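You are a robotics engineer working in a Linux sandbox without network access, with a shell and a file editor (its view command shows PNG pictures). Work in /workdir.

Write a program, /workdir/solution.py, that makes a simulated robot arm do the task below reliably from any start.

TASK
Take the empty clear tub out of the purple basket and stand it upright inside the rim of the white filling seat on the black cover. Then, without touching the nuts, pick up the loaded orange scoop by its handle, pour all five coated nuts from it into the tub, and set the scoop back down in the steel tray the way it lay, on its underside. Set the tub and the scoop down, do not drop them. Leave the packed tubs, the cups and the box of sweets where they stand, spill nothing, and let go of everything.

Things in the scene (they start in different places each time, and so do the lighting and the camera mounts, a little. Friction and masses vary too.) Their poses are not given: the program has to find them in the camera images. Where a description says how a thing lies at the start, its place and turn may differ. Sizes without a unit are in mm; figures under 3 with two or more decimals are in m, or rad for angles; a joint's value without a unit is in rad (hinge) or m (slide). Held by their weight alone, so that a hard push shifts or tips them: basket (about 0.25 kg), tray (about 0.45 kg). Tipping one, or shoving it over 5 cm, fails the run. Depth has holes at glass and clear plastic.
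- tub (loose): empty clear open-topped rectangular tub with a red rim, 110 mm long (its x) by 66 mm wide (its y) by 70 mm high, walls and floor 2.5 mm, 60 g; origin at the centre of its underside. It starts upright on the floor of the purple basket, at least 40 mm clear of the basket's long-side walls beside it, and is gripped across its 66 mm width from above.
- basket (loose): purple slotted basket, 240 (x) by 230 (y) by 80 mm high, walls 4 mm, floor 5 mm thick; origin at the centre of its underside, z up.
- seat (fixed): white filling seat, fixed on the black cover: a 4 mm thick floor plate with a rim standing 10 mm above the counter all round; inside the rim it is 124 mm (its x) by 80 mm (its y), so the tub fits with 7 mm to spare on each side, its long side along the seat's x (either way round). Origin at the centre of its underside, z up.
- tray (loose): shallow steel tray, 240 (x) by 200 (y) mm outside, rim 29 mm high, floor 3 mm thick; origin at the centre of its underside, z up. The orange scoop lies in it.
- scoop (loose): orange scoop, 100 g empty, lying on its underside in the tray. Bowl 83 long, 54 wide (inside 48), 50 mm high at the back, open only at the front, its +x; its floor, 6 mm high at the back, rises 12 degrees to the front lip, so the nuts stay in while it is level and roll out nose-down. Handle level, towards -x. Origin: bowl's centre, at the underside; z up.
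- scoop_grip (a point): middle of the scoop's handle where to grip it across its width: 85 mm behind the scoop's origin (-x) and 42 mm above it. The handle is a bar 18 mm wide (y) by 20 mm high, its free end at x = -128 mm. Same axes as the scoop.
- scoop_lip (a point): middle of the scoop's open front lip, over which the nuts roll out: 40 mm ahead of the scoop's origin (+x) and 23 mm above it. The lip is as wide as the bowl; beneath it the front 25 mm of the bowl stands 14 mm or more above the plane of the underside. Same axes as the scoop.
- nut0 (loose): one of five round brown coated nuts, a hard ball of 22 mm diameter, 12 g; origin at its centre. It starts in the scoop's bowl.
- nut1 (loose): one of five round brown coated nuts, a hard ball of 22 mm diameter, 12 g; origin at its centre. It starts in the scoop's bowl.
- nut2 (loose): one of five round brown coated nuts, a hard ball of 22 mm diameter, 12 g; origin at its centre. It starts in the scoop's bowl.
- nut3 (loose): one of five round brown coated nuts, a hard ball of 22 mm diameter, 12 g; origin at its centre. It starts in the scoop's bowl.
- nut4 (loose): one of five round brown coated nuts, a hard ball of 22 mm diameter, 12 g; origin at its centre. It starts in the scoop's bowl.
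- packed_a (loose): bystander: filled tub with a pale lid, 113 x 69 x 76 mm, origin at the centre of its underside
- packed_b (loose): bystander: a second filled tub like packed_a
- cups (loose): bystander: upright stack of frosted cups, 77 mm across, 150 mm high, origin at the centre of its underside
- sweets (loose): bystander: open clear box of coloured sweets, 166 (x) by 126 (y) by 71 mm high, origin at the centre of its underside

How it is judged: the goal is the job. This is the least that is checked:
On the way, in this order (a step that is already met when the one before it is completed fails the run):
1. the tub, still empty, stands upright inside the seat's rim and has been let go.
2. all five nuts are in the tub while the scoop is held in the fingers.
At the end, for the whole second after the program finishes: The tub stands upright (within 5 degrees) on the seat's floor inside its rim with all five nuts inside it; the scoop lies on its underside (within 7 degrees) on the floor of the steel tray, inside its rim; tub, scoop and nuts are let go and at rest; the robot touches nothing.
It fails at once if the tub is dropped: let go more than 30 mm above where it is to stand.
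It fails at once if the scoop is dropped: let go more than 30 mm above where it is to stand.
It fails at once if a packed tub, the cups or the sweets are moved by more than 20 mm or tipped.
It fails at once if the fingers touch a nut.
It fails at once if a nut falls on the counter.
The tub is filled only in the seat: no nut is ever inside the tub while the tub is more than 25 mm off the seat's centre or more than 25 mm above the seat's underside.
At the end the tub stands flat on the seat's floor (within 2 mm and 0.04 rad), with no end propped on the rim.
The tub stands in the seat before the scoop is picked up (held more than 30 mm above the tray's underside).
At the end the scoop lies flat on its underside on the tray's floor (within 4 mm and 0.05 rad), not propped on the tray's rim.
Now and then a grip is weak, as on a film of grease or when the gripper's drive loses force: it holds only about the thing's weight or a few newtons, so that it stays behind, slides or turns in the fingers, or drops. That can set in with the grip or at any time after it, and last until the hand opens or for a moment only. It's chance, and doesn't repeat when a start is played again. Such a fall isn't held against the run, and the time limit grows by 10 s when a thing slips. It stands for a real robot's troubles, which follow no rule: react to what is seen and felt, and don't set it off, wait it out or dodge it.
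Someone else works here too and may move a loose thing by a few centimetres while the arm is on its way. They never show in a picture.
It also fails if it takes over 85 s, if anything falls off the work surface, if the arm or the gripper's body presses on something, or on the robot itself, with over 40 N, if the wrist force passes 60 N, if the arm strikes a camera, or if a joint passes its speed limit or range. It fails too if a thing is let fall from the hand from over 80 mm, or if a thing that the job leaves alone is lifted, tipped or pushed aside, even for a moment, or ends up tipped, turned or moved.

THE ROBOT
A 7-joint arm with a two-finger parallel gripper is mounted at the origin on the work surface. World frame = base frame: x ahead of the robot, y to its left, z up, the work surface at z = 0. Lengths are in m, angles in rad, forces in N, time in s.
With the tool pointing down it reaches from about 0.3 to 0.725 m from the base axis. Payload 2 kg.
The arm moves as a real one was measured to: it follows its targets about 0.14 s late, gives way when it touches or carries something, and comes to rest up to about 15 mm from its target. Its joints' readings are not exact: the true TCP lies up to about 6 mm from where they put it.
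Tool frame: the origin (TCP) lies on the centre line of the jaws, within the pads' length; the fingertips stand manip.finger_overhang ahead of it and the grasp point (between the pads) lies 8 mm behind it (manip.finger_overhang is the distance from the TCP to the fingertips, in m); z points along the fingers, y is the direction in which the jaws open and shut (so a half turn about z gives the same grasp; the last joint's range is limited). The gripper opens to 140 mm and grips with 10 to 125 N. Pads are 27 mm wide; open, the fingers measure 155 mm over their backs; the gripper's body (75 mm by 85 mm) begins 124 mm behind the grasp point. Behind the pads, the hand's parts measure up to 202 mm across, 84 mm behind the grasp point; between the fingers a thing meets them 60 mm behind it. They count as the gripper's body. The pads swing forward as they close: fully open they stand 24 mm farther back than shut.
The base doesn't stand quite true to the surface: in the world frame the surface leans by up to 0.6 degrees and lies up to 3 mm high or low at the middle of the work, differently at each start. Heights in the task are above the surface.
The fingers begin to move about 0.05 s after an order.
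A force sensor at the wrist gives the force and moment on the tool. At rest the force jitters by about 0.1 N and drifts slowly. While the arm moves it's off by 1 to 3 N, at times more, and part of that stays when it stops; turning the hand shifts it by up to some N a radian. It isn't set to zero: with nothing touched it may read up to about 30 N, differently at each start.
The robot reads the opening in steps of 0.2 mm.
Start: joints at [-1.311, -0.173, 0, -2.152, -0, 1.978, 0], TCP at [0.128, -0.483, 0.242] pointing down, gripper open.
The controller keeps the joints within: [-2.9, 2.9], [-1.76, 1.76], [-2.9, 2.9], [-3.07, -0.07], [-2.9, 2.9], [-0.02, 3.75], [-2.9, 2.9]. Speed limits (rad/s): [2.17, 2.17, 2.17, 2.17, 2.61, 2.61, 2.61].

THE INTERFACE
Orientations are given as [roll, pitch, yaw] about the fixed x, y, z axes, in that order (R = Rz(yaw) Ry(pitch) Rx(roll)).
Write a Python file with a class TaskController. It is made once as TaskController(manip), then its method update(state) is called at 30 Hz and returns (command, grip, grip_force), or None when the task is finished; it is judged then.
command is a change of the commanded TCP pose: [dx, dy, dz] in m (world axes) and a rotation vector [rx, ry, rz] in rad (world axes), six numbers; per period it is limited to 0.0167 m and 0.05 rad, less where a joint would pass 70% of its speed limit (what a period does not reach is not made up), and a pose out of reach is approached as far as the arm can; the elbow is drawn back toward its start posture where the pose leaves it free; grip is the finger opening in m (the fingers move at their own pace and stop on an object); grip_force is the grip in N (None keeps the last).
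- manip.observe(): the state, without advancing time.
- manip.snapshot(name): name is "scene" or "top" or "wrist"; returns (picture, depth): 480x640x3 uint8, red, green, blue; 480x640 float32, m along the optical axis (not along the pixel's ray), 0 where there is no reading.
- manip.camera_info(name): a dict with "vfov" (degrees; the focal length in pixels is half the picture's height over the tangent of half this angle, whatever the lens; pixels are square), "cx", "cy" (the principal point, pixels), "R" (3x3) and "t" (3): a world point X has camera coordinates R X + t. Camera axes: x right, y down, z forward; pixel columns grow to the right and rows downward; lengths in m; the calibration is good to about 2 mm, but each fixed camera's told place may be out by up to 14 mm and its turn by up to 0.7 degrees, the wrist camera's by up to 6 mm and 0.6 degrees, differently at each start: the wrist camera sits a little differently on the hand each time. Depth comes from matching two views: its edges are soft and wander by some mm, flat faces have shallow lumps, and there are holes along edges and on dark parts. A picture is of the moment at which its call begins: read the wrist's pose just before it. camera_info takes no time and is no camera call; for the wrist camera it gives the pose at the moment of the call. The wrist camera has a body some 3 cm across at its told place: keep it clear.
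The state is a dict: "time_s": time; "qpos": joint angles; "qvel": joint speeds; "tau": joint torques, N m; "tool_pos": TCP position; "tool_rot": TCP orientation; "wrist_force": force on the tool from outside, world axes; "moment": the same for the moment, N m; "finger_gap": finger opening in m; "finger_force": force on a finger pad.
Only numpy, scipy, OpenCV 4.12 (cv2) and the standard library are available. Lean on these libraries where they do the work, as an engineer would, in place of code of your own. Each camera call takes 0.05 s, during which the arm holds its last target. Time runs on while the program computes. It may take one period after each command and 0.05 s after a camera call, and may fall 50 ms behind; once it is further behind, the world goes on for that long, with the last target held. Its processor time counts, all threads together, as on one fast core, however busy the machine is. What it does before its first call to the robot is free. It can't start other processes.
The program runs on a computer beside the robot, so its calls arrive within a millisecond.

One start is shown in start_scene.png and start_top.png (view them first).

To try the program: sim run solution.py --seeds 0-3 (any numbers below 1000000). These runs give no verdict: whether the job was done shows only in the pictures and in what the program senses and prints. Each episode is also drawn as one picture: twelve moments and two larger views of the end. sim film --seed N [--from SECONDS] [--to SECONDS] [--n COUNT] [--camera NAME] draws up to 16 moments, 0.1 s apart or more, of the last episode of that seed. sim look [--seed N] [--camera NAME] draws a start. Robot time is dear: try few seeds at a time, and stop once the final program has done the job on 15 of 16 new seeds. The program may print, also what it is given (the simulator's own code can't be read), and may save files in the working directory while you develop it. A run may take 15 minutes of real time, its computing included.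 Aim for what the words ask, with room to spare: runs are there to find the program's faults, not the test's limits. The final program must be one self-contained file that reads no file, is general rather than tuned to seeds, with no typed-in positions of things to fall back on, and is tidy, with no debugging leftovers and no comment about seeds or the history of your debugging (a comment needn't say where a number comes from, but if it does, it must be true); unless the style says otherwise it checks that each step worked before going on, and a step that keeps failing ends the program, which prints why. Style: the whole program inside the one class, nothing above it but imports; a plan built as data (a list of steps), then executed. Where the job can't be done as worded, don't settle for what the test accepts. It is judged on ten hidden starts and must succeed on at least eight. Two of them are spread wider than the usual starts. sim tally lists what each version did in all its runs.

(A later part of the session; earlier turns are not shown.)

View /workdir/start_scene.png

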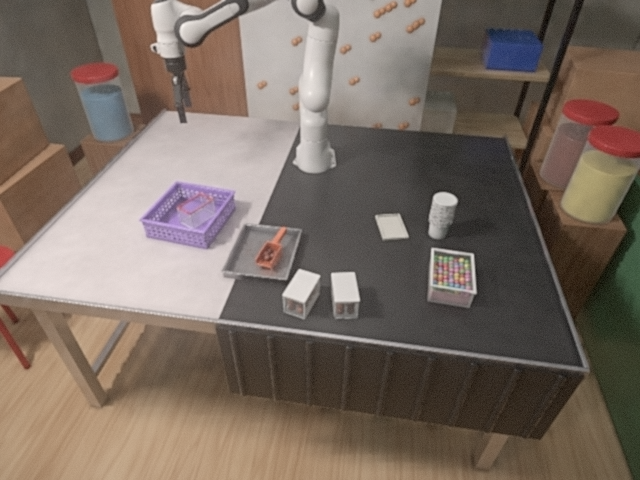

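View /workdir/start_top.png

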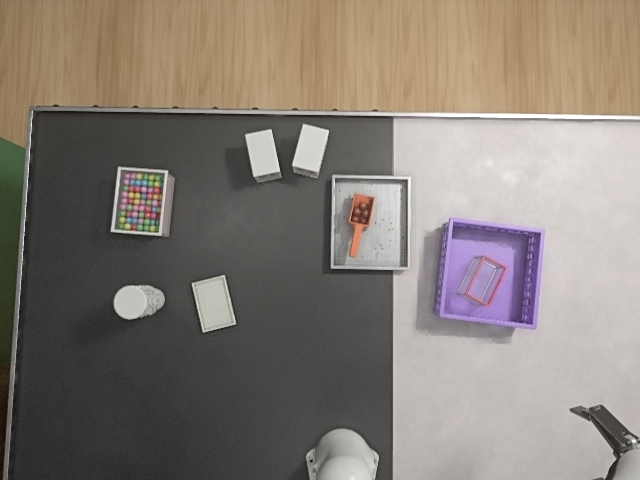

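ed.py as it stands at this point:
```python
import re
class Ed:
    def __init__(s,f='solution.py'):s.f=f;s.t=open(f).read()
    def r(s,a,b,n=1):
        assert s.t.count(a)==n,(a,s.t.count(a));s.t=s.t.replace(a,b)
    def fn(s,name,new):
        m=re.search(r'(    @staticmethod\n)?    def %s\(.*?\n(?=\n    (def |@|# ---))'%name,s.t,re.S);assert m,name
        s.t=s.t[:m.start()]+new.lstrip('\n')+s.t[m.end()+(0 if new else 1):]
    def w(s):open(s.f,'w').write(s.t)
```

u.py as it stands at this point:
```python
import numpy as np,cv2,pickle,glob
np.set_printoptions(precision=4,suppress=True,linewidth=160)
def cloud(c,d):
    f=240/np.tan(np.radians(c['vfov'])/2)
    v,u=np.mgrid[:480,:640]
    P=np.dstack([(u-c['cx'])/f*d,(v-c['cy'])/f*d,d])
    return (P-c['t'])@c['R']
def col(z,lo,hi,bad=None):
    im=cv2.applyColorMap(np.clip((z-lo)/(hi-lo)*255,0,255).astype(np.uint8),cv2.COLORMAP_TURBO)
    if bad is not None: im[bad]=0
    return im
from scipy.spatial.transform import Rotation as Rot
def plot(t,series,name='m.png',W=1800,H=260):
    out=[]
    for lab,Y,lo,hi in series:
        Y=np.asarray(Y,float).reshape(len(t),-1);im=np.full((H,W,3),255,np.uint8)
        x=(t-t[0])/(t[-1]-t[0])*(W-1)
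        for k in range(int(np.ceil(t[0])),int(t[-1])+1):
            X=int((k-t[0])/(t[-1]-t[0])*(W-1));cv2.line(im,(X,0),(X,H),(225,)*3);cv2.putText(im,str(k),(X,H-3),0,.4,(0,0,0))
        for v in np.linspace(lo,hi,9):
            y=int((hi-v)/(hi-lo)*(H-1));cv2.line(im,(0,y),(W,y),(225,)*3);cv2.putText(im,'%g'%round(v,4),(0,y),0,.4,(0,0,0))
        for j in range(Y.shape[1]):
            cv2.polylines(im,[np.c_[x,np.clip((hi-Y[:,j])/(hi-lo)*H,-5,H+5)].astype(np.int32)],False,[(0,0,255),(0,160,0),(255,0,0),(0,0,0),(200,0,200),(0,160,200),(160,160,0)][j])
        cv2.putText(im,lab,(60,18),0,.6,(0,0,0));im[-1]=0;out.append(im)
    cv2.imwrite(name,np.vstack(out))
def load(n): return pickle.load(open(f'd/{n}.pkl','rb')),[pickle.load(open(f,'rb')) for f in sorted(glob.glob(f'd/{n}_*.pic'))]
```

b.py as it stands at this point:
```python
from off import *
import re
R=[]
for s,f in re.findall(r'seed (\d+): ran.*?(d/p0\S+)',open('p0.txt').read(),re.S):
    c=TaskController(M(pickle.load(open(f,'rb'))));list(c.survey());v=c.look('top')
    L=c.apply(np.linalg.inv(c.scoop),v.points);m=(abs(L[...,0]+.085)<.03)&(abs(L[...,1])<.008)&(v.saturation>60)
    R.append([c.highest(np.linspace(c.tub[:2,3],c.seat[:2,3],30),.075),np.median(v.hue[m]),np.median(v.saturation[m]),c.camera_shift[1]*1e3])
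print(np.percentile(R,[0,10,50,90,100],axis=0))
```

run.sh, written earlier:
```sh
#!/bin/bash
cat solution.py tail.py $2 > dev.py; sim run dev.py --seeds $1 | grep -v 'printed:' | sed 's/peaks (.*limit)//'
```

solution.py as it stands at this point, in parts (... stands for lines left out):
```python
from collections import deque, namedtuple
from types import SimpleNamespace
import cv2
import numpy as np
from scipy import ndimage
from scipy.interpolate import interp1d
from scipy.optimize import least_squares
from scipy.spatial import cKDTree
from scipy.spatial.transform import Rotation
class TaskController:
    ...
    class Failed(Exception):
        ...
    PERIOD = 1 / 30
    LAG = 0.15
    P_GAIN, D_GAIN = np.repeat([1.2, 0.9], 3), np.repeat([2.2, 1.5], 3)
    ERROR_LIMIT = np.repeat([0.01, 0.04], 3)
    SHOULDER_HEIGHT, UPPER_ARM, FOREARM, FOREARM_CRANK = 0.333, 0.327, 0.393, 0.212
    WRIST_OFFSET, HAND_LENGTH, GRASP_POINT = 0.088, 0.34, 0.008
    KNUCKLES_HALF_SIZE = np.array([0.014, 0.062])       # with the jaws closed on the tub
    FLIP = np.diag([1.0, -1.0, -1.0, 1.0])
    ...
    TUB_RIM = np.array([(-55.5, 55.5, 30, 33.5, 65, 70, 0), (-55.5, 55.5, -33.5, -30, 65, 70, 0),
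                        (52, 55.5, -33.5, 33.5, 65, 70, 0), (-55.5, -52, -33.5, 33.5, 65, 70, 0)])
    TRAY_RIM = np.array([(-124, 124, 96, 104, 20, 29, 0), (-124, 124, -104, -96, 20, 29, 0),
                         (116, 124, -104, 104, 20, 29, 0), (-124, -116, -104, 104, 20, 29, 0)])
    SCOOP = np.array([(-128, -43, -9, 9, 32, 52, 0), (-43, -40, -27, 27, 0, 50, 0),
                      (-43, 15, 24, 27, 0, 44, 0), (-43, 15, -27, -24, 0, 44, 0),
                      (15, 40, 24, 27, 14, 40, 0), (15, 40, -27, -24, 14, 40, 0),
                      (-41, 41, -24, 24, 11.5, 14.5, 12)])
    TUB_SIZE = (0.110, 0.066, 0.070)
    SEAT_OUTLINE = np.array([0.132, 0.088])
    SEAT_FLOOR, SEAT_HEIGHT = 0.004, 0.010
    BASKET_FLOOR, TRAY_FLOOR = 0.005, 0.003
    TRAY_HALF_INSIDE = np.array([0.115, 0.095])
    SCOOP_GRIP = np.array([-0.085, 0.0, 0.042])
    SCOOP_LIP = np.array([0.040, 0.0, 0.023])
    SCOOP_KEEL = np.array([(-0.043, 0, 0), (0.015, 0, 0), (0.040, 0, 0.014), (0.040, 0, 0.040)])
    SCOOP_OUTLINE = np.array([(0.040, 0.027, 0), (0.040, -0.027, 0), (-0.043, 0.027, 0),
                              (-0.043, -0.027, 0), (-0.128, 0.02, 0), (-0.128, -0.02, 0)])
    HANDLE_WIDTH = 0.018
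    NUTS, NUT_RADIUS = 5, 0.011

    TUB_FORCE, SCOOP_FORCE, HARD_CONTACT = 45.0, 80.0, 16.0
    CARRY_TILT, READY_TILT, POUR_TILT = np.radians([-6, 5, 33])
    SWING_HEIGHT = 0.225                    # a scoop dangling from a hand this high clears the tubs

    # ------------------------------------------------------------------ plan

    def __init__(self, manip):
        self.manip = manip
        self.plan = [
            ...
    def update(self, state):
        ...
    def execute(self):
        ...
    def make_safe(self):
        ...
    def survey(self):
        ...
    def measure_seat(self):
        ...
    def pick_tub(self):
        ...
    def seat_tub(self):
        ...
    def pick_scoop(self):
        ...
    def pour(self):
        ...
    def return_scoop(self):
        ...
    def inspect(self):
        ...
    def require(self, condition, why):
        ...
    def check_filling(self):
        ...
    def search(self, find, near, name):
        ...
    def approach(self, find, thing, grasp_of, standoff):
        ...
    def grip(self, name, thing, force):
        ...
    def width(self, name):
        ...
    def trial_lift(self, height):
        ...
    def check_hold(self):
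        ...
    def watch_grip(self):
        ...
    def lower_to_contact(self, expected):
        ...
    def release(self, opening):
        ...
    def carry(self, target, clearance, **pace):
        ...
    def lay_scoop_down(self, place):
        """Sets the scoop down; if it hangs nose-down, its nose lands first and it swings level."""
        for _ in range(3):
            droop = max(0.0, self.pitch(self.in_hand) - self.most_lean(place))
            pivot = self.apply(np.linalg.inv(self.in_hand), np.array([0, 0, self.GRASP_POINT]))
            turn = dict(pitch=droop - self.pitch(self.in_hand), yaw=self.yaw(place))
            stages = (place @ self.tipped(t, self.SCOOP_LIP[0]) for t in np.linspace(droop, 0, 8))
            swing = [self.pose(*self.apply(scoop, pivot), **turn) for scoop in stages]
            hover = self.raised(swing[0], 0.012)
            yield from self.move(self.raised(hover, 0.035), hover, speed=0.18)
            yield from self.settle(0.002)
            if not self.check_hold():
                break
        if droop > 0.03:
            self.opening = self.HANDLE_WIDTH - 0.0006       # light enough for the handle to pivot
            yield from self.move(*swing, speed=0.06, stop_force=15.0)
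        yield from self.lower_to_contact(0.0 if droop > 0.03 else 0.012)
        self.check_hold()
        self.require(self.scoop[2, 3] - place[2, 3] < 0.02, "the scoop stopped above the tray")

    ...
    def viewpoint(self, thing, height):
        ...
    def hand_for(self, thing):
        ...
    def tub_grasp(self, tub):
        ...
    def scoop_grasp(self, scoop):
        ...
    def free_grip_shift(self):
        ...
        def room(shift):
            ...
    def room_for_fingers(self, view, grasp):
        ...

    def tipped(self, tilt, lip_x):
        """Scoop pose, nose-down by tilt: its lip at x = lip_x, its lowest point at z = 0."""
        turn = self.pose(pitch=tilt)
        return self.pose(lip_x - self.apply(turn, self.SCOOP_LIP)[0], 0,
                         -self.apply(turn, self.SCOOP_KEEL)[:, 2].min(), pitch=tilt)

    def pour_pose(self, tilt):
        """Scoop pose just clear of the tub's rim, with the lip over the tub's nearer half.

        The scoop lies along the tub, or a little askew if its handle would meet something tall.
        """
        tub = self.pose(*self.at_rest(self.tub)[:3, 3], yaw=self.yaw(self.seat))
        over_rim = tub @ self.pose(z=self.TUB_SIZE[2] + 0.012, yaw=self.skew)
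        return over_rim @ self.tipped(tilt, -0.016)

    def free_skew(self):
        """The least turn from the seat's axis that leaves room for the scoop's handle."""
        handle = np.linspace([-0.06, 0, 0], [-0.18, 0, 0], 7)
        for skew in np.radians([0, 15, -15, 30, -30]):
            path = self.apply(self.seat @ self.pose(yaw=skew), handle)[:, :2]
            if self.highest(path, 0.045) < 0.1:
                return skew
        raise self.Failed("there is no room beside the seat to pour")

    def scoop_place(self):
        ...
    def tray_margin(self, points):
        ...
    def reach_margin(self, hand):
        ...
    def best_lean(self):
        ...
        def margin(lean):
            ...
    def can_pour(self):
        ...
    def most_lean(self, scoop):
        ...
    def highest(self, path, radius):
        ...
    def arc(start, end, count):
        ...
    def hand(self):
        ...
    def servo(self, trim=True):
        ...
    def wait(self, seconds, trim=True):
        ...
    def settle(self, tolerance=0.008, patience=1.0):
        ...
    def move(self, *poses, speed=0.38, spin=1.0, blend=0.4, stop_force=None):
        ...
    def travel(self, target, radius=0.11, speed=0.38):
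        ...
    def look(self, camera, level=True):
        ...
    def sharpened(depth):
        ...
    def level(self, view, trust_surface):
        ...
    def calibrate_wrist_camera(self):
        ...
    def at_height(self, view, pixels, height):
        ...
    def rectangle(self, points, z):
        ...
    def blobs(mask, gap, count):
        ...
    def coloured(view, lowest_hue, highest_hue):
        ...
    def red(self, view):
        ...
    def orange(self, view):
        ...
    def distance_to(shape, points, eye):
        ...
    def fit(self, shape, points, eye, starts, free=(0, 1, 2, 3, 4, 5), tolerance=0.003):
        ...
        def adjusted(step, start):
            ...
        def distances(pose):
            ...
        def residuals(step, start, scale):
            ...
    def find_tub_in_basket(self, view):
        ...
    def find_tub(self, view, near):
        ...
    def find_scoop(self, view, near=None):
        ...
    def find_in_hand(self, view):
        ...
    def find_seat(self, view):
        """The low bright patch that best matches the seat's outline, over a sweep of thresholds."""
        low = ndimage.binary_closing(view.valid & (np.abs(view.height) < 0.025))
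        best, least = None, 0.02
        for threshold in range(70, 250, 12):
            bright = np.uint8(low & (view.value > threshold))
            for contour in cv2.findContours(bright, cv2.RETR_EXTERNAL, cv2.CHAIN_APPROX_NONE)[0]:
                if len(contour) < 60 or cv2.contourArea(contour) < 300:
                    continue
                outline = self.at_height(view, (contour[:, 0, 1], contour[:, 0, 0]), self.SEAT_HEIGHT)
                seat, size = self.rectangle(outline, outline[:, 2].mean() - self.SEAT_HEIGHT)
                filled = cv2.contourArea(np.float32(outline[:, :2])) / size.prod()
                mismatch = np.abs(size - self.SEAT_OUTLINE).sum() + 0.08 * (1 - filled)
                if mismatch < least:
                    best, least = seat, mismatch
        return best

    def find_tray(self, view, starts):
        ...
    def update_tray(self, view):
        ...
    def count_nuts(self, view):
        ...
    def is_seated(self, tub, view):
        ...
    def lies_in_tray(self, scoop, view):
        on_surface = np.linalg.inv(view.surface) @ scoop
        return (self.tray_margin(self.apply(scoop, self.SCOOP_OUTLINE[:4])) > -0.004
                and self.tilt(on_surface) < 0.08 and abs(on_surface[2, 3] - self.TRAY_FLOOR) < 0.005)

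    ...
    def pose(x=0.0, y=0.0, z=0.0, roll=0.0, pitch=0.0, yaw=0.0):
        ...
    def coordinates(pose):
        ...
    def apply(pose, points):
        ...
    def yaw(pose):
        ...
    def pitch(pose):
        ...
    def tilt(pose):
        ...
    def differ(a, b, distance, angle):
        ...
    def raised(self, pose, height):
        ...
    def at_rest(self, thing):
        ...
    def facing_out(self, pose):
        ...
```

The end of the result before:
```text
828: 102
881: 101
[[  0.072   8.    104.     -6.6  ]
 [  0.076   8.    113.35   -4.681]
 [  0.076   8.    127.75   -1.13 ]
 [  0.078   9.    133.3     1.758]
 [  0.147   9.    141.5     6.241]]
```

```bash
cd /workdir; python3 - <<'E'
from ed import *
e=Ed()
e.r("                outline = self.at_height(view, (contour[:, 0, 1], contour[:, 0, 0]), self","                columns, rows = contour[:, 0].T\n                outline = self.at_height(view, (rows, columns), self")
e.r("and self.tilt(on_surface) < 0.08 and abs","and self.tilt(on_surface) < 0.08\n                and abs")
e.w()
E
sim run solution.py --seeds 5000-5007 | sed 's/peaks (.*limit)//' | grep -v printed: | tee f1.txt
```

```text
seed 5000: ran (44.59 s, 0.51 s of it while the program computed)
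  : {'wrist_N': 7.69, 'joint_speed': 0.43}
    Done: the tub is seated and filled, and the scoop is back in the tray.
seed 5001: ran (44.42 s, 0.57 s of it while the program computed)
  : {'wrist_N': 12.84, 'joint_speed': 0.44}
    Done: the tub is seated and filled, and the scoop is back in the tray.
seed 5002: ran (43.93 s, 0.51 s of it while the program computed)
  : {'wrist_N': 8.01, 'joint_speed': 0.45}
    Done: the tub is seated and filled, and the scoop is back in the tray.
seed 5003: ran (45.84 s, 0.69 s of it while the program computed)
  : {'wrist_N': 7.4, 'joint_speed': 0.64}
    Done: the tub is seated and filled, and the scoop is back in the tray.
seed 5004: ran (47.08 s, 0.72 s of it while the program computed)
  : {'wrist_N': 7.86, 'joint_speed': 0.51}
    Done: the tub is seated and filled, and the scoop is back in the tray.
seed 5005: ran (46.48 s, 0.42 s of it while the program computed)
  : {'wrist_N': 10.23, 'joint_speed': 0.34}
    Done: the tub is seated and filled, and the scoop is back in the tray.
seed 5006: ran (43.33 s, 0.62 s of it while the program computed)
  : {'wrist_N': 7.06, 'joint_speed': 0.39}
    Done: the tub is seated and filled, and the scoop is back in the tray.
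seed 5007: ran (45.31 s, 0.59 s of it while the program computed)
  : {'wrist_N': 8.49, 'joint_speed': 0.43}
    26.8 s: the scoop has moved in the fingers
    Done: the tub is seated and filled, and the scoop is back in the tray.
seed 5000 drawn, picture: /workdir/pics/film_77_5000.png
seed 5001 drawn, picture: /workdir/pics/film_77_5001.png
seed 5002 drawn, picture: /workdir/pics/film_77_5002.png
seed 5003 drawn, picture: /workdir/pics/film_77_5003.png
seed 5004 drawn, picture: /workdir/pics/film_77_5004.png
seed 5005 drawn, picture: /workdir/pics/film_77_5005.png
seed 5006 drawn, picture: /workdir/pics/film_77_5006.png
seed 5007 drawn, picture: /workdir/pics/film_77_5007.png
8 run
```

```bash
cd /workdir; sim run solution.py --seeds 5008-5015 | sed 's/peaks (.*limit)//' | grep -v printed: | tee f2.txt; cat > fin.py <<'E'
import re,subprocess,cv2,numpy as np
ims=[]
for s,f in re.findall(r'seed (\d+) drawn, picture: (\S+)',open('f1.txt').read()+open('f2.txt').read()):
    a=cv2.imread(subprocess.check_output(['sim','look','--seed',s,'--camera','top']).decode().split()[-1],0);a=cv2.resize(a,(600,450),interpolation=cv2.INTER_AREA).astype(float)
    F=cv2.imread(f);b=cv2.cvtColor(F[675:,600:],cv2.COLOR_BGR2GRAY).astype(float);b*=np.median(a/(b+1))
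    ims.append(cv2.putText(np.hstack([np.clip(np.dstack([b,b,a]),0,255).astype(np.uint8)[90:400,70:560],F[685:995,210:370]]),s,(5,300),0,.7,(0,255,0),2))
ims+=[ims[0]*0]*(-len(ims)%3)
cv2.imwrite('m.png',np.vstack([np.hstack(ims[i:i+3]) for i in range(0,len(ims),3)]))
E
python3 fin.py; sim tally
```

View /workdir/m.png

```text
seed 5008: ran (46.34 s, 0.66 s of it while the program computed)
  : {'wrist_N': 4.26, 'joint_speed': 0.41}
    Done: the tub is seated and filled, and the scoop is back in the tray.
seed 5009: ran (42.64 s, 0.49 s of it while the program computed)
  : {'wrist_N': 5.51, 'joint_speed': 0.5}
    Done: the tub is seated and filled, and the scoop is back in the tray.
seed 5010: ran (46.69 s, 0.51 s of it while the program computed)
  : {'wrist_N': 9.6, 'joint_speed': 0.4}
    Done: the tub is seated and filled, and the scoop is back in the tray.
seed 5011: ran (44.66 s, 0.54 s of it while the program computed)
  : {'wrist_N': 8.51, 'joint_speed': 0.58}
    Done: the tub is seated and filled, and the scoop is back in the tray.
seed 5012: ran (43.48 s, 0.47 s of it while the program computed)
  : {'wrist_N': 6.2, 'joint_speed': 0.6}
    Done: the tub is seated and filled, and the scoop is back in the tray.
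seed 5013: ran (45.01 s, 0.69 s of it while the program computed)
  : {'wrist_N': 6.64, 'joint_speed': 0.32}
    Done: the tub is seated and filled, and the scoop is back in the tray.
seed 5014: ran (47.54 s, 0.53 s of it while the program computed)
  : {'wrist_N': 7.47, 'joint_speed': 0.49}
    Done: the tub is seated and filled, and the scoop is back in the tray.
seed 5015: ran (44.43 s, 0.48 s of it while the program computed)
  : {'wrist_N': 6.03, 'joint_speed': 0.47}
    Done: the tub is seated and filled, and the scoop is back in the tray.
seed 5008 drawn, picture: /workdir/pics/film_85_5008.png
seed 5009 drawn, picture: /workdir/pics/film_85_5009.png
seed 5010 drawn, picture: /workdir/pics/film_85_5010.png
seed 5011 drawn, picture: /workdir/pics/film_85_5011.png
seed 5012 drawn, picture: /workdir/pics/film_85_5012.png
seed 5013 drawn, picture: /workdir/pics/film_85_5013.png
seed 5014 drawn, picture: /workdir/pics/film_85_5014.png
seed 5015 drawn, picture: /workdir/pics/film_85_5015.png
8 run
versions 1-8: 16 runs
version 9, dev_a.py: 1 runs, on seeds 2; peak wrist force 6 N, highest fall 66 mm, largest shift of a thing to be left alone 0 mm
version 10, probe0.py: 40 runs, on seeds 100-139; peak wrist force 0 N, highest fall 0 mm, largest shift of a thing to be left alone 0 mm
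version 11, dev.py: 4 runs, on seeds 105,113,122,124; peak wrist force 10 N, highest fall 70 mm, largest shift of a thing to be left alone 0 mm
version 12, dev_c.py: 1 runs, on seeds 3; peak wrist force 8 N, highest fall 76 mm, largest shift of a thing to be left alone 3 mm
version 13, dev_b.py: 1 runs, on seeds 4; peak wrist force 39 N, highest fall 141 mm, largest shift of a thing to be left alone 3 mm
version 14, dev_a.py: 1 runs, on seeds 2; peak wrist force 41 N, highest fall 36 mm, largest shift of a thing to be left alone 0 mm
version 15, dev_d.py: 1 runs, on seeds 8; peak wrist force 14 N, highest fall 40 mm, largest shift of a thing to be left alone 0 mm
version 16, dev_a.py: 1 runs, on seeds 2; peak wrist force 8 N, highest fall 55 mm, largest shift of a thing to be left alone 0 mm
version 17, dev.py: 1 runs, on seeds 122; peak wrist force 7 N, highest fall 54 mm, largest shift of a thing to be left alone 0 mm
version 18, dev_d.py: 1 runs, on seeds 8; peak wrist force 7 N, highest fall 53 mm, largest shift of a thing to be left alone 0 mm
version 19, dev_b.py: 1 runs, on seeds 4; peak wrist force 15 N, highest fall 115 mm, largest shift of a thing to be left alone 24 mm
version 20, solution.py as it stands: 16 runs, on seeds 5000-5015; peak wrist force 13 N, highest fall 76 mm, largest shift of a thing to be left alone 0 mm
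```

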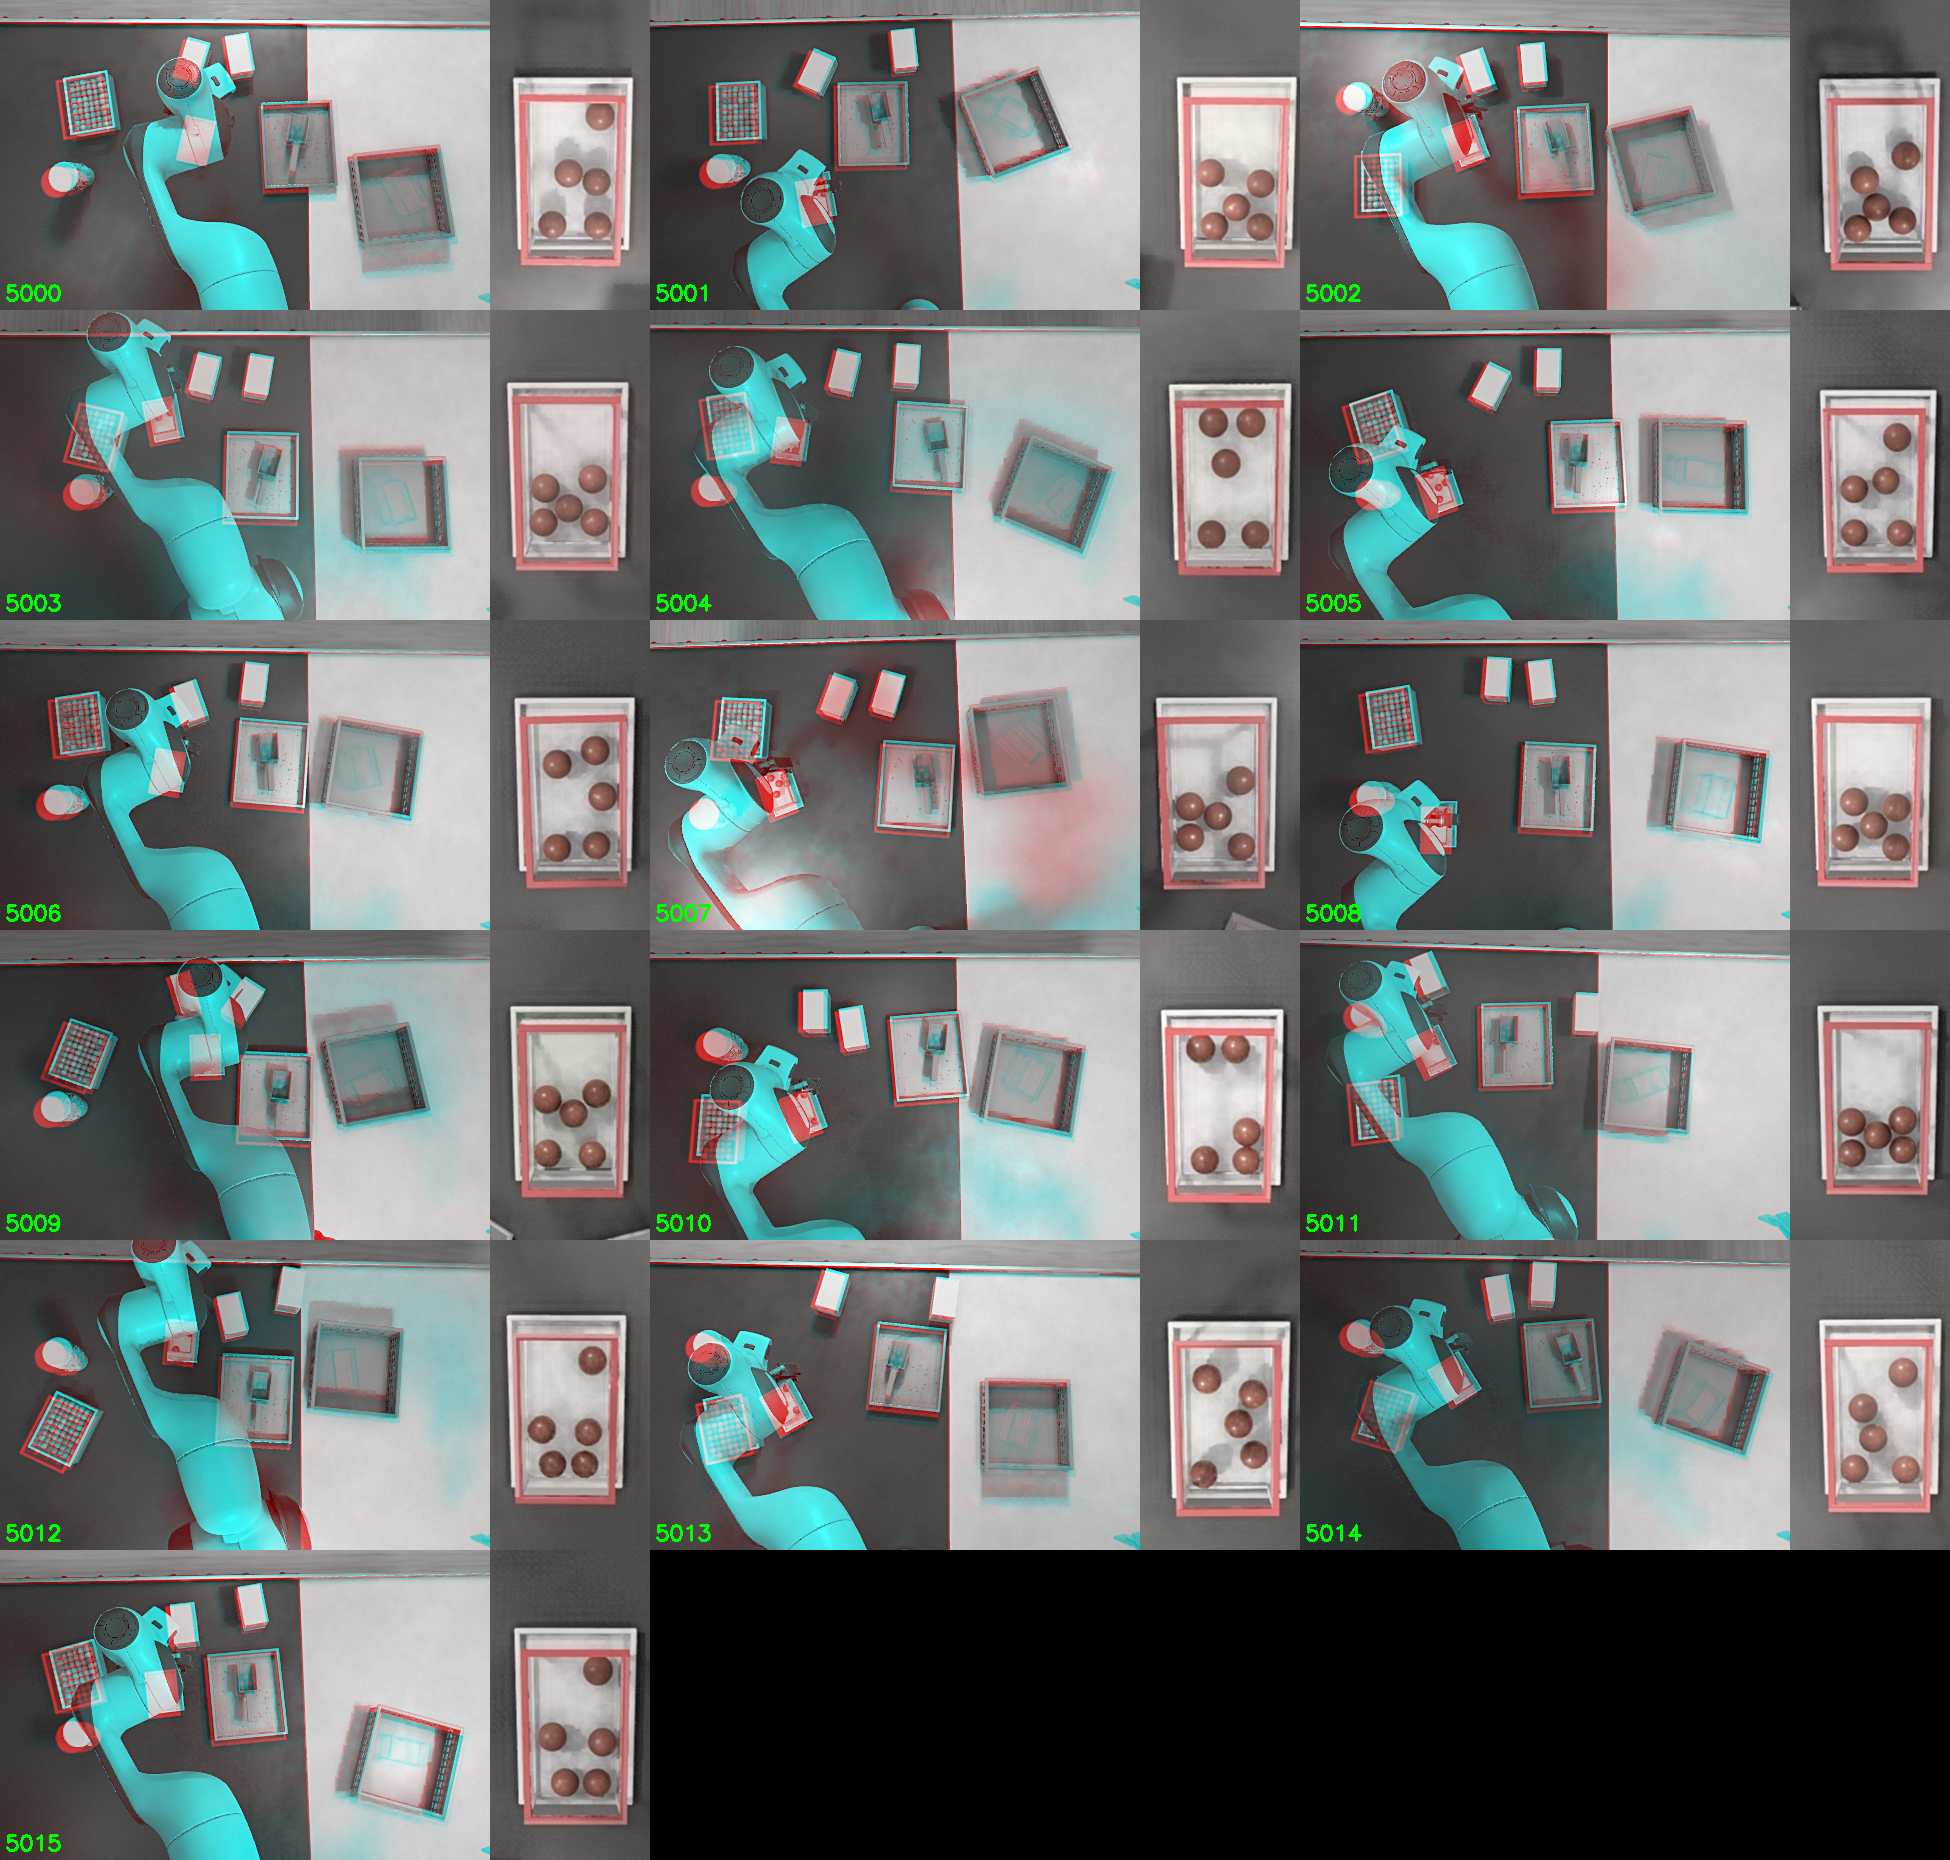

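```bash
cd /workdir; cp solution.py v20.py; python3 - <<'E'
from ed import *
e=Ed()
e.fn('tipped','''
    def tipped(self, tilt):
        """Scoop pose, nose-down by tilt, resting on z = 0 with its lip over the same spot."""
        turn = self.pose(pitch=tilt)
        return self.pose(self.SCOOP_LIP[0] - self.apply(turn, self.SCOOP_LIP)[0], 0,
                         -self.apply(turn, self.SCOOP_KEEL)[:, 2].min(), pitch=tilt)
''')
e.r("self.tipped(t, self.SCOOP_LIP[0]) for t in","self.tipped(tilt) for tilt in")
e.fn('pour_pose','''
    def pour_pose(self, tilt):
        """Scoop pose with only its raised nose over the tub, which keeps the nuts' fall short.

        It arrives with its whole underside above the rim and sinks before the nuts start to roll.
        It lies along the tub, or a little askew if its handle would meet something tall.
        """
        tub = self.pose(*self.at_rest(self.tub)[:3, 3], yaw=self.yaw(self.seat))
        above_rim = np.interp(tilt, [self.CARRY_TILT, self.READY_TILT], [0.04, 0.016])
        lip = self.pose(0.019 - self.TUB_SIZE[0] / 2, -0.016 * np.sin(self.skew),
                        self.TUB_SIZE[2] + above_rim + 0.02 * abs(self.skew), 0, tilt, self.skew)
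        return tub @ lip @ self.pose(*-self.SCOOP_LIP)
''')
e.r("[-6, 5, 33]","[-6, 8, 33]")
e.r("np.linspace([-0.06, 0, 0], [-0.18, 0, 0], 7)","np.linspace([-0.04, 0, 0], [-0.165, 0, 0], 7)")
e.r("self.seat @ self.pose(yaw=skew)","self.seat @ self.pose(self.POUR_LIP_X, yaw=skew)")
e.r("0.019 - self.TUB_SIZE[0] / 2,","self.POUR_LIP_X,")
e.r("    SWING_HEIGHT =","    POUR_LIP_X = -0.036                     # where the lip pours, along the tub from its centre\n    SWING_HEIGHT =")
e.w()
E
rm d/r*.pic; ./run.sh 105,122,5004,5010 | tee o.txt; sim tally | tail -1; cat > b.py <<'E'
from u import *
import re
S=[]
for n in re.findall(r'd/(r\d+)',open('o.txt').read()):
    log,pics=load(n);t0=[p[1]['time_s'] for p in pics if p[5]['held']=='scoop'][1]
    L=[l for l in log if l[0]['time_s']>t0][:140];F=np.array([l[0]['wrist_force'] for l in L]);S.append((n,F-np.median(F,0),-4,4))
    P=np.array([l[0]['tool_pos'] for l in L]);G=np.array([l[1][:3] for l in L]);S.append(('err',1e3*(P-np.r_[G[:1].repeat(5,0),G[:-5]]),-8,8))
plot(np.arange(140)/30,S,H=150,W=1200)
E
python3 b.py
```

View /workdir/m.png

```text
seed 105: ran (44.2 s, 0.68 s of it while the program computed)
  : {'wrist_N': 7.28, 'joint_speed': 0.49}
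    seated [ 1.1 -0.2  0.5] [ 3.4 -0.3  0. ]
    nuts 5 tub [ 2.8 -0.2  0.5]
    in tray [-0.7  1.8  0.4] [2.3 0.1 0.3]
    nuts 5 tub [ 3.3 -0.5  0.3]
    seated [ 3.3 -0.5  0.3] [ 2.9  0.1 -0.5]
    Done: the tub is seated and filled, and the scoop is back in the tray.
    d/r03177
seed 122: ran (47.48 s, 0.57 s of it while the program computed)
  : {'wrist_N': 7.25, 'joint_speed': 0.64}
    seated [ 0.2  0.6 -0.3] [ 3.7 -0.4 -0.2]
    nuts 5 tub [2.  0.7 0.3]
    in tray [-1.6  0.7  0.1] [ 2.3 -0.   0.6]
    nuts 5 tub [0.5 0.1 0.5]
    seated [0.5 0.1 0.5] [ 3.6 -0.5  0.2]
    Done: the tub is seated and filled, and the scoop is back in the tray.
    d/r08911
seed 5004: ran (48.3 s, 0.72 s of it while the program computed)
  : {'wrist_N': 10.09, 'joint_speed': 0.45}
    seated [-0.4 -1.4  0.6] [ 3.8 -0.6  0.2]
    nuts 5 tub [ 0.4 -1.4  0.2]
    in tray [-2.2  1.3  1.4] [1.9 0.1 1. ]
    nuts 5 tub [-0.3 -1.5  0.7]
    seated [-0.3 -1.5  0.7] [ 3.6 -0.6  0.2]
    Done: the tub is seated and filled, and the scoop is back in the tray.
    d/r01381
    weak force 9.7-16.7 n=208
seed 5010: ran (45.37 s, 0.62 s of it while the program computed)
  : {'wrist_N': 7.79, 'joint_speed': 0.38}
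    seated [ 0.2 -0.6 -0.8] [ 3.4 -0.3  0.5]
    nuts 5 tub [ 2.1  0.  -0.6]
    in tray [ 1.2  1.2 -0.3] [2.4 0.1 0.5]
    nuts 5 tub [ 1.  -0.6 -0.3]
    seated [ 1.  -0.6 -0.3] [ 3.3 -0.6  0.1]
    Done: the tub is seated and filled, and the scoop is back in the tray.
    d/r95449
    weak force 11.8-11.8 n=3
seed 105 drawn, picture: /workdir/pics/film_89_105.png
seed 122 drawn, picture: /workdir/pics/film_89_122.png
seed 5004 drawn, picture: /workdir/pics/film_89_5004.png
seed 5010 drawn, picture: /workdir/pics/film_89_5010.png
4 run
The program as it stands hasn't run.
```

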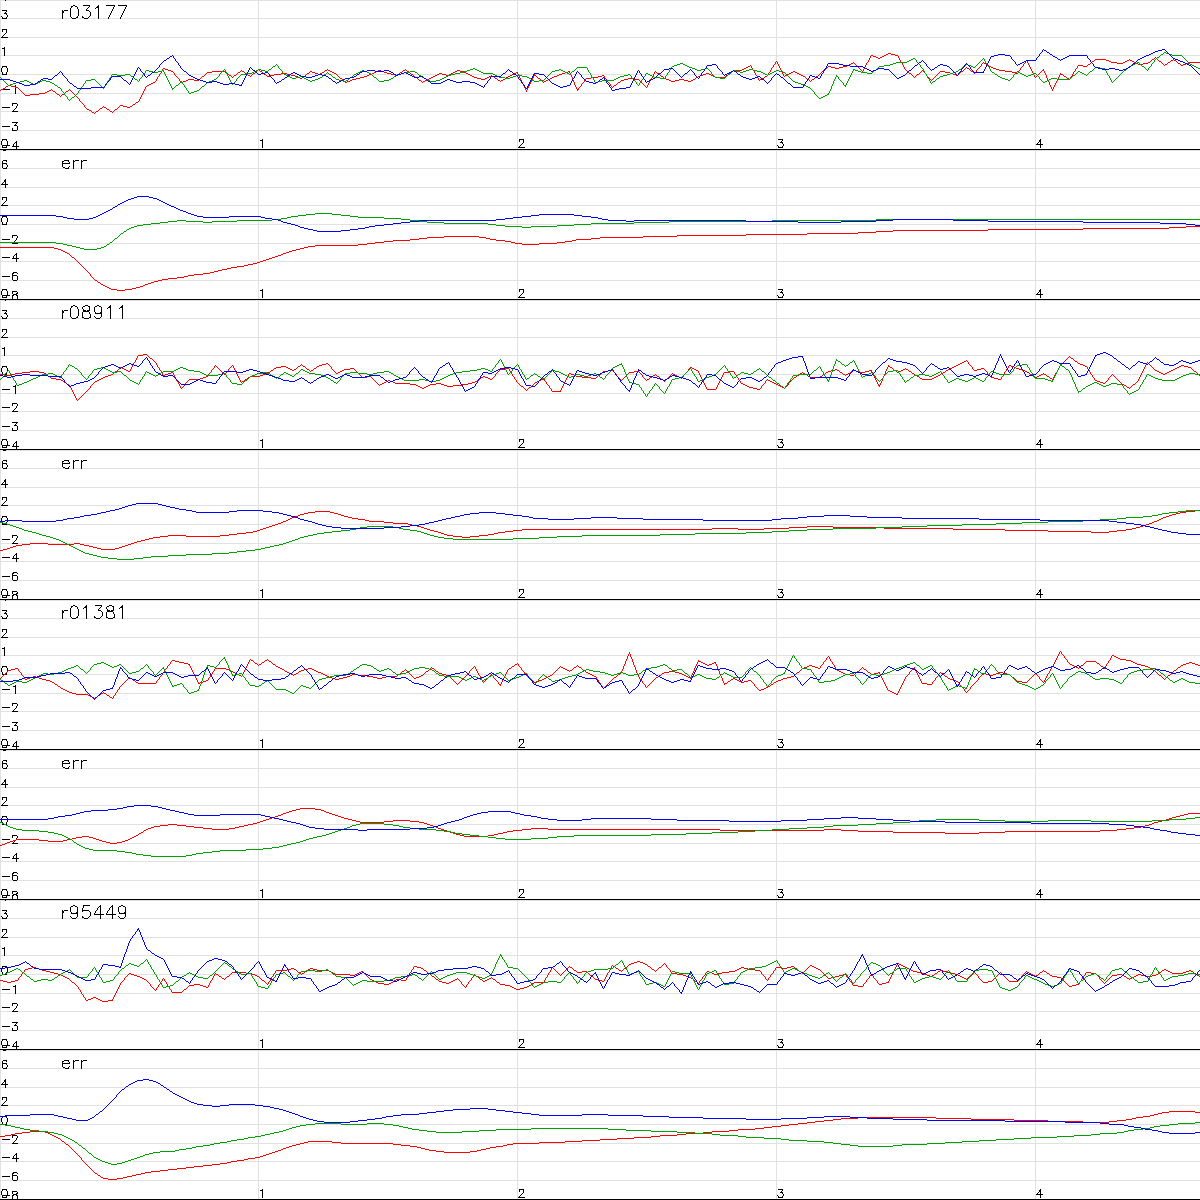

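```bash
cd /workdir; sim tally | tail -2; sim run solution.py --seeds 7000-7007 | sed 's/peaks (.*limit)//' | grep -v printed: | tee f1.txt | grep -v drawn; sim tally | tail -1
```

```text
version 21, dev.py: 4 runs, on seeds 105,122,5004,5010; peak wrist force 10 N, highest fall 67 mm, largest shift of a thing to be left alone 0 mm
The program as it stands hasn't run.
seed 7000: ran (44.01 s, 0.53 s of it while the program computed)
  : {'wrist_N': 7.82, 'joint_speed': 0.35}
    Done: the tub is seated and filled, and the scoop is back in the tray.
seed 7001: ran (42.56 s, 0.54 s of it while the program computed)
  : {'wrist_N': 6.15, 'joint_speed': 0.42}
    Done: the tub is seated and filled, and the scoop is back in the tray.
seed 7002: ran (43.63 s, 0.55 s of it while the program computed)
  : {'wrist_N': 9.78, 'joint_speed': 0.34}
    Done: the tub is seated and filled, and the scoop is back in the tray.
seed 7003: ran (44.02 s, 0.5 s of it while the program computed)
  : {'wrist_N': 7.09, 'joint_speed': 0.48}
    Done: the tub is seated and filled, and the scoop is back in the tray.
seed 7004: ran (43.41 s, 0.46 s of it while the program computed)
  : {'wrist_N': 7.68, 'joint_speed': 0.45}
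    Done: the tub is seated and filled, and the scoop is back in the tray.
seed 7005: ran (43.6 s, 0.78 s of it while the program computed)
  : {'wrist_N': 9.44, 'joint_speed': 0.3}
    Done: the tub is seated and filled, and the scoop is back in the tray.
seed 7006: ran (46.17 s, 0.58 s of it while the program computed)
  : {'wrist_N': 8.55, 'joint_speed': 0.54}
    Done: the tub is seated and filled, and the scoop is back in the tray.
seed 7007: ran (46.41 s, 0.62 s of it while the program computed)
  : {'wrist_N': 9.06, 'joint_speed': 0.35}
    Done: the tub is seated and filled, and the scoop is back in the tray.
8 run
version 22, solution.py as it stands: 8 runs, on seeds 7000-7007; peak wrist force 10 N, highest fall 66 mm, largest shift of a thing to be left alone 0 mm
```

```bash
cd /workdir; sim run solution.py --seeds 7008-7015 | sed 's/peaks (.*limit)//' | grep -v printed: | tee f2.txt | grep -v drawn; sim tally | tail -1; python3 fin.py; grep -n -i 'seed\|pickle\|open(' solution.py; wc -l solution.py
```

View /workdir/m.png

```text
seed 7008: ran (42.58 s, 0.59 s of it while the program computed)
  : {'wrist_N': 9.09, 'joint_speed': 0.39}
    Done: the tub is seated and filled, and the scoop is back in the tray.
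seed 7009: ran (50.96 s, 0.61 s of it while the program computed)
  : {'wrist_N': 7.52, 'joint_speed': 0.46}
    12.5 s: 'pick tub' failed, retrying: the grip on the tub was weak
    Done: the tub is seated and filled, and the scoop is back in the tray.
seed 7010: ran (44.99 s, 0.41 s of it while the program computed)
  : {'wrist_N': 7.69, 'joint_speed': 0.54}
    Done: the tub is seated and filled, and the scoop is back in the tray.
seed 7011: ran (45.72 s, 0.73 s of it while the program computed)
  : {'wrist_N': 7.81, 'joint_speed': 0.5}
    Done: the tub is seated and filled, and the scoop is back in the tray.
seed 7012: ran (46.25 s, 0.57 s of it while the program computed)
  : {'wrist_N': 9.73, 'joint_speed': 0.52}
    Done: the tub is seated and filled, and the scoop is back in the tray.
seed 7013: ran (45.84 s, 0.69 s of it while the program computed)
  : {'wrist_N': 7.98, 'joint_speed': 0.55}
    Done: the tub is seated and filled, and the scoop is back in the tray.
seed 7014: ran (41.0 s, 0.55 s of it while the program computed)
  : {'wrist_N': 5.3, 'joint_speed': 0.39}
    Done: the tub is seated and filled, and the scoop is back in the tray.
seed 7015: ran (42.7 s, 0.65 s of it while the program computed)
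  : {'wrist_N': 8.03, 'joint_speed': 0.36}
    Done: the tub is seated and filled, and the scoop is back in the tray.
8 run
version 22, solution.py as it stands: 16 runs, on seeds 7000-7015; peak wrist force 10 N, highest fall 66 mm, largest shift of a thing to be left alone 0 mm
936 solution.py
```

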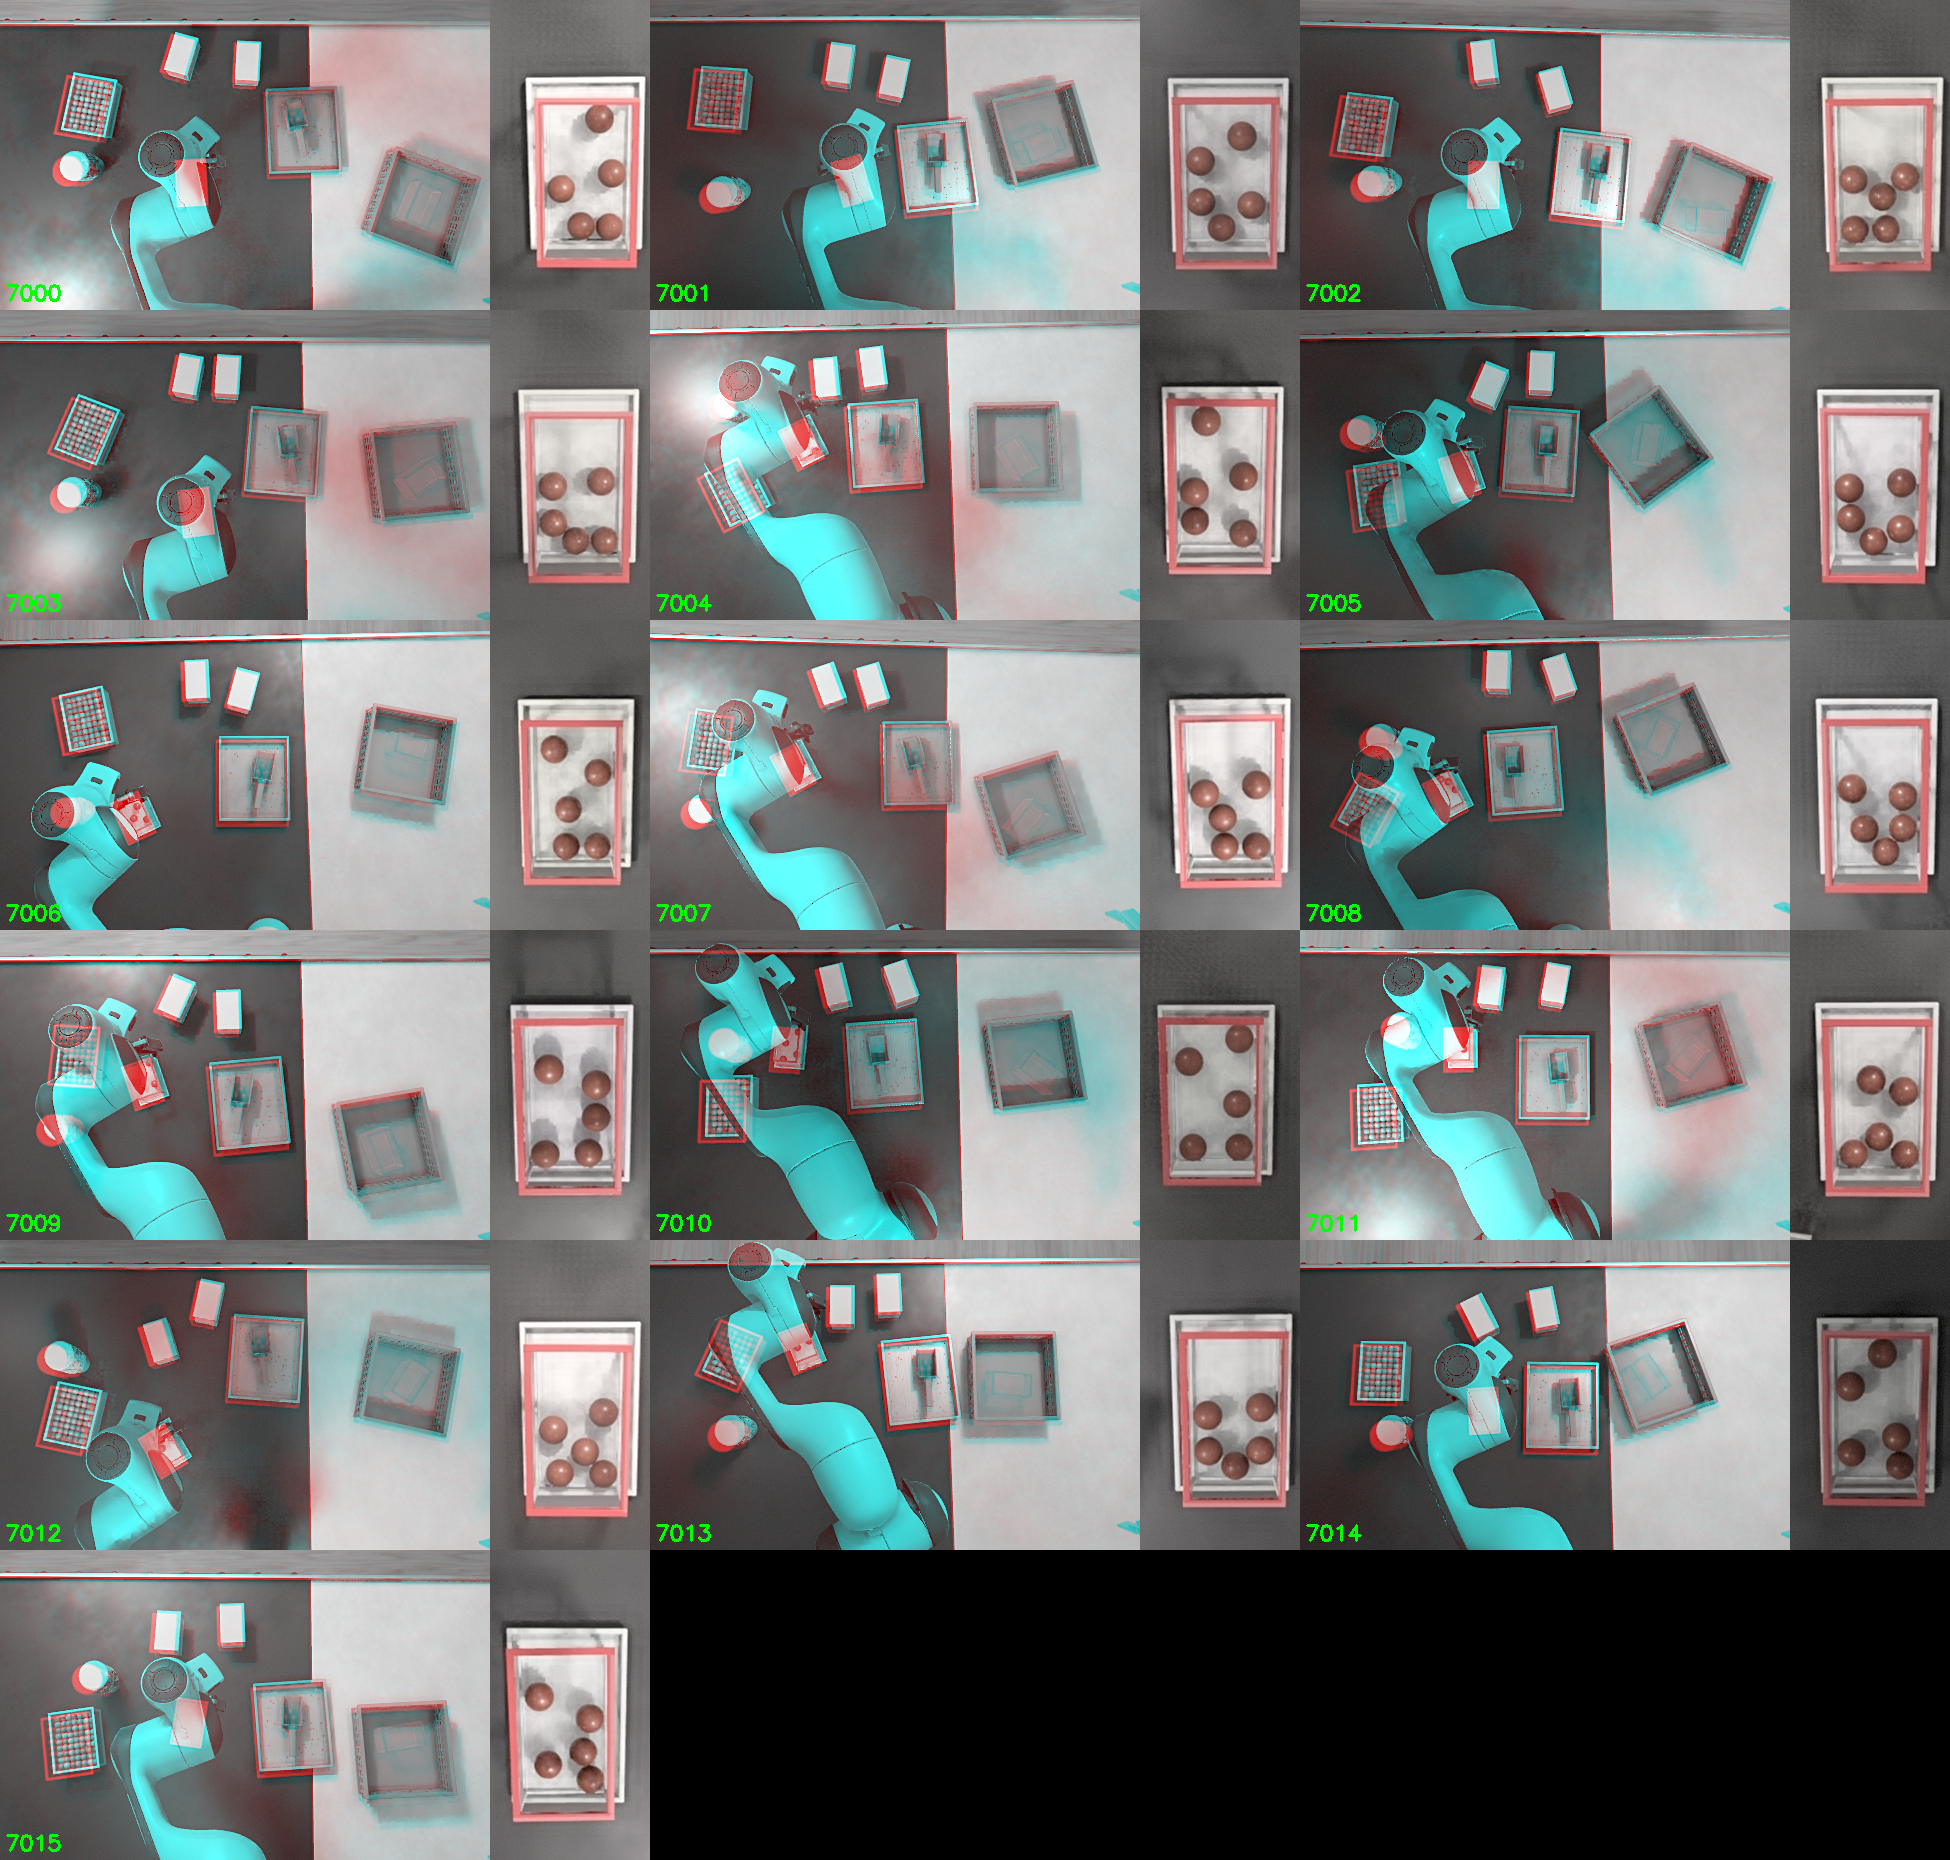

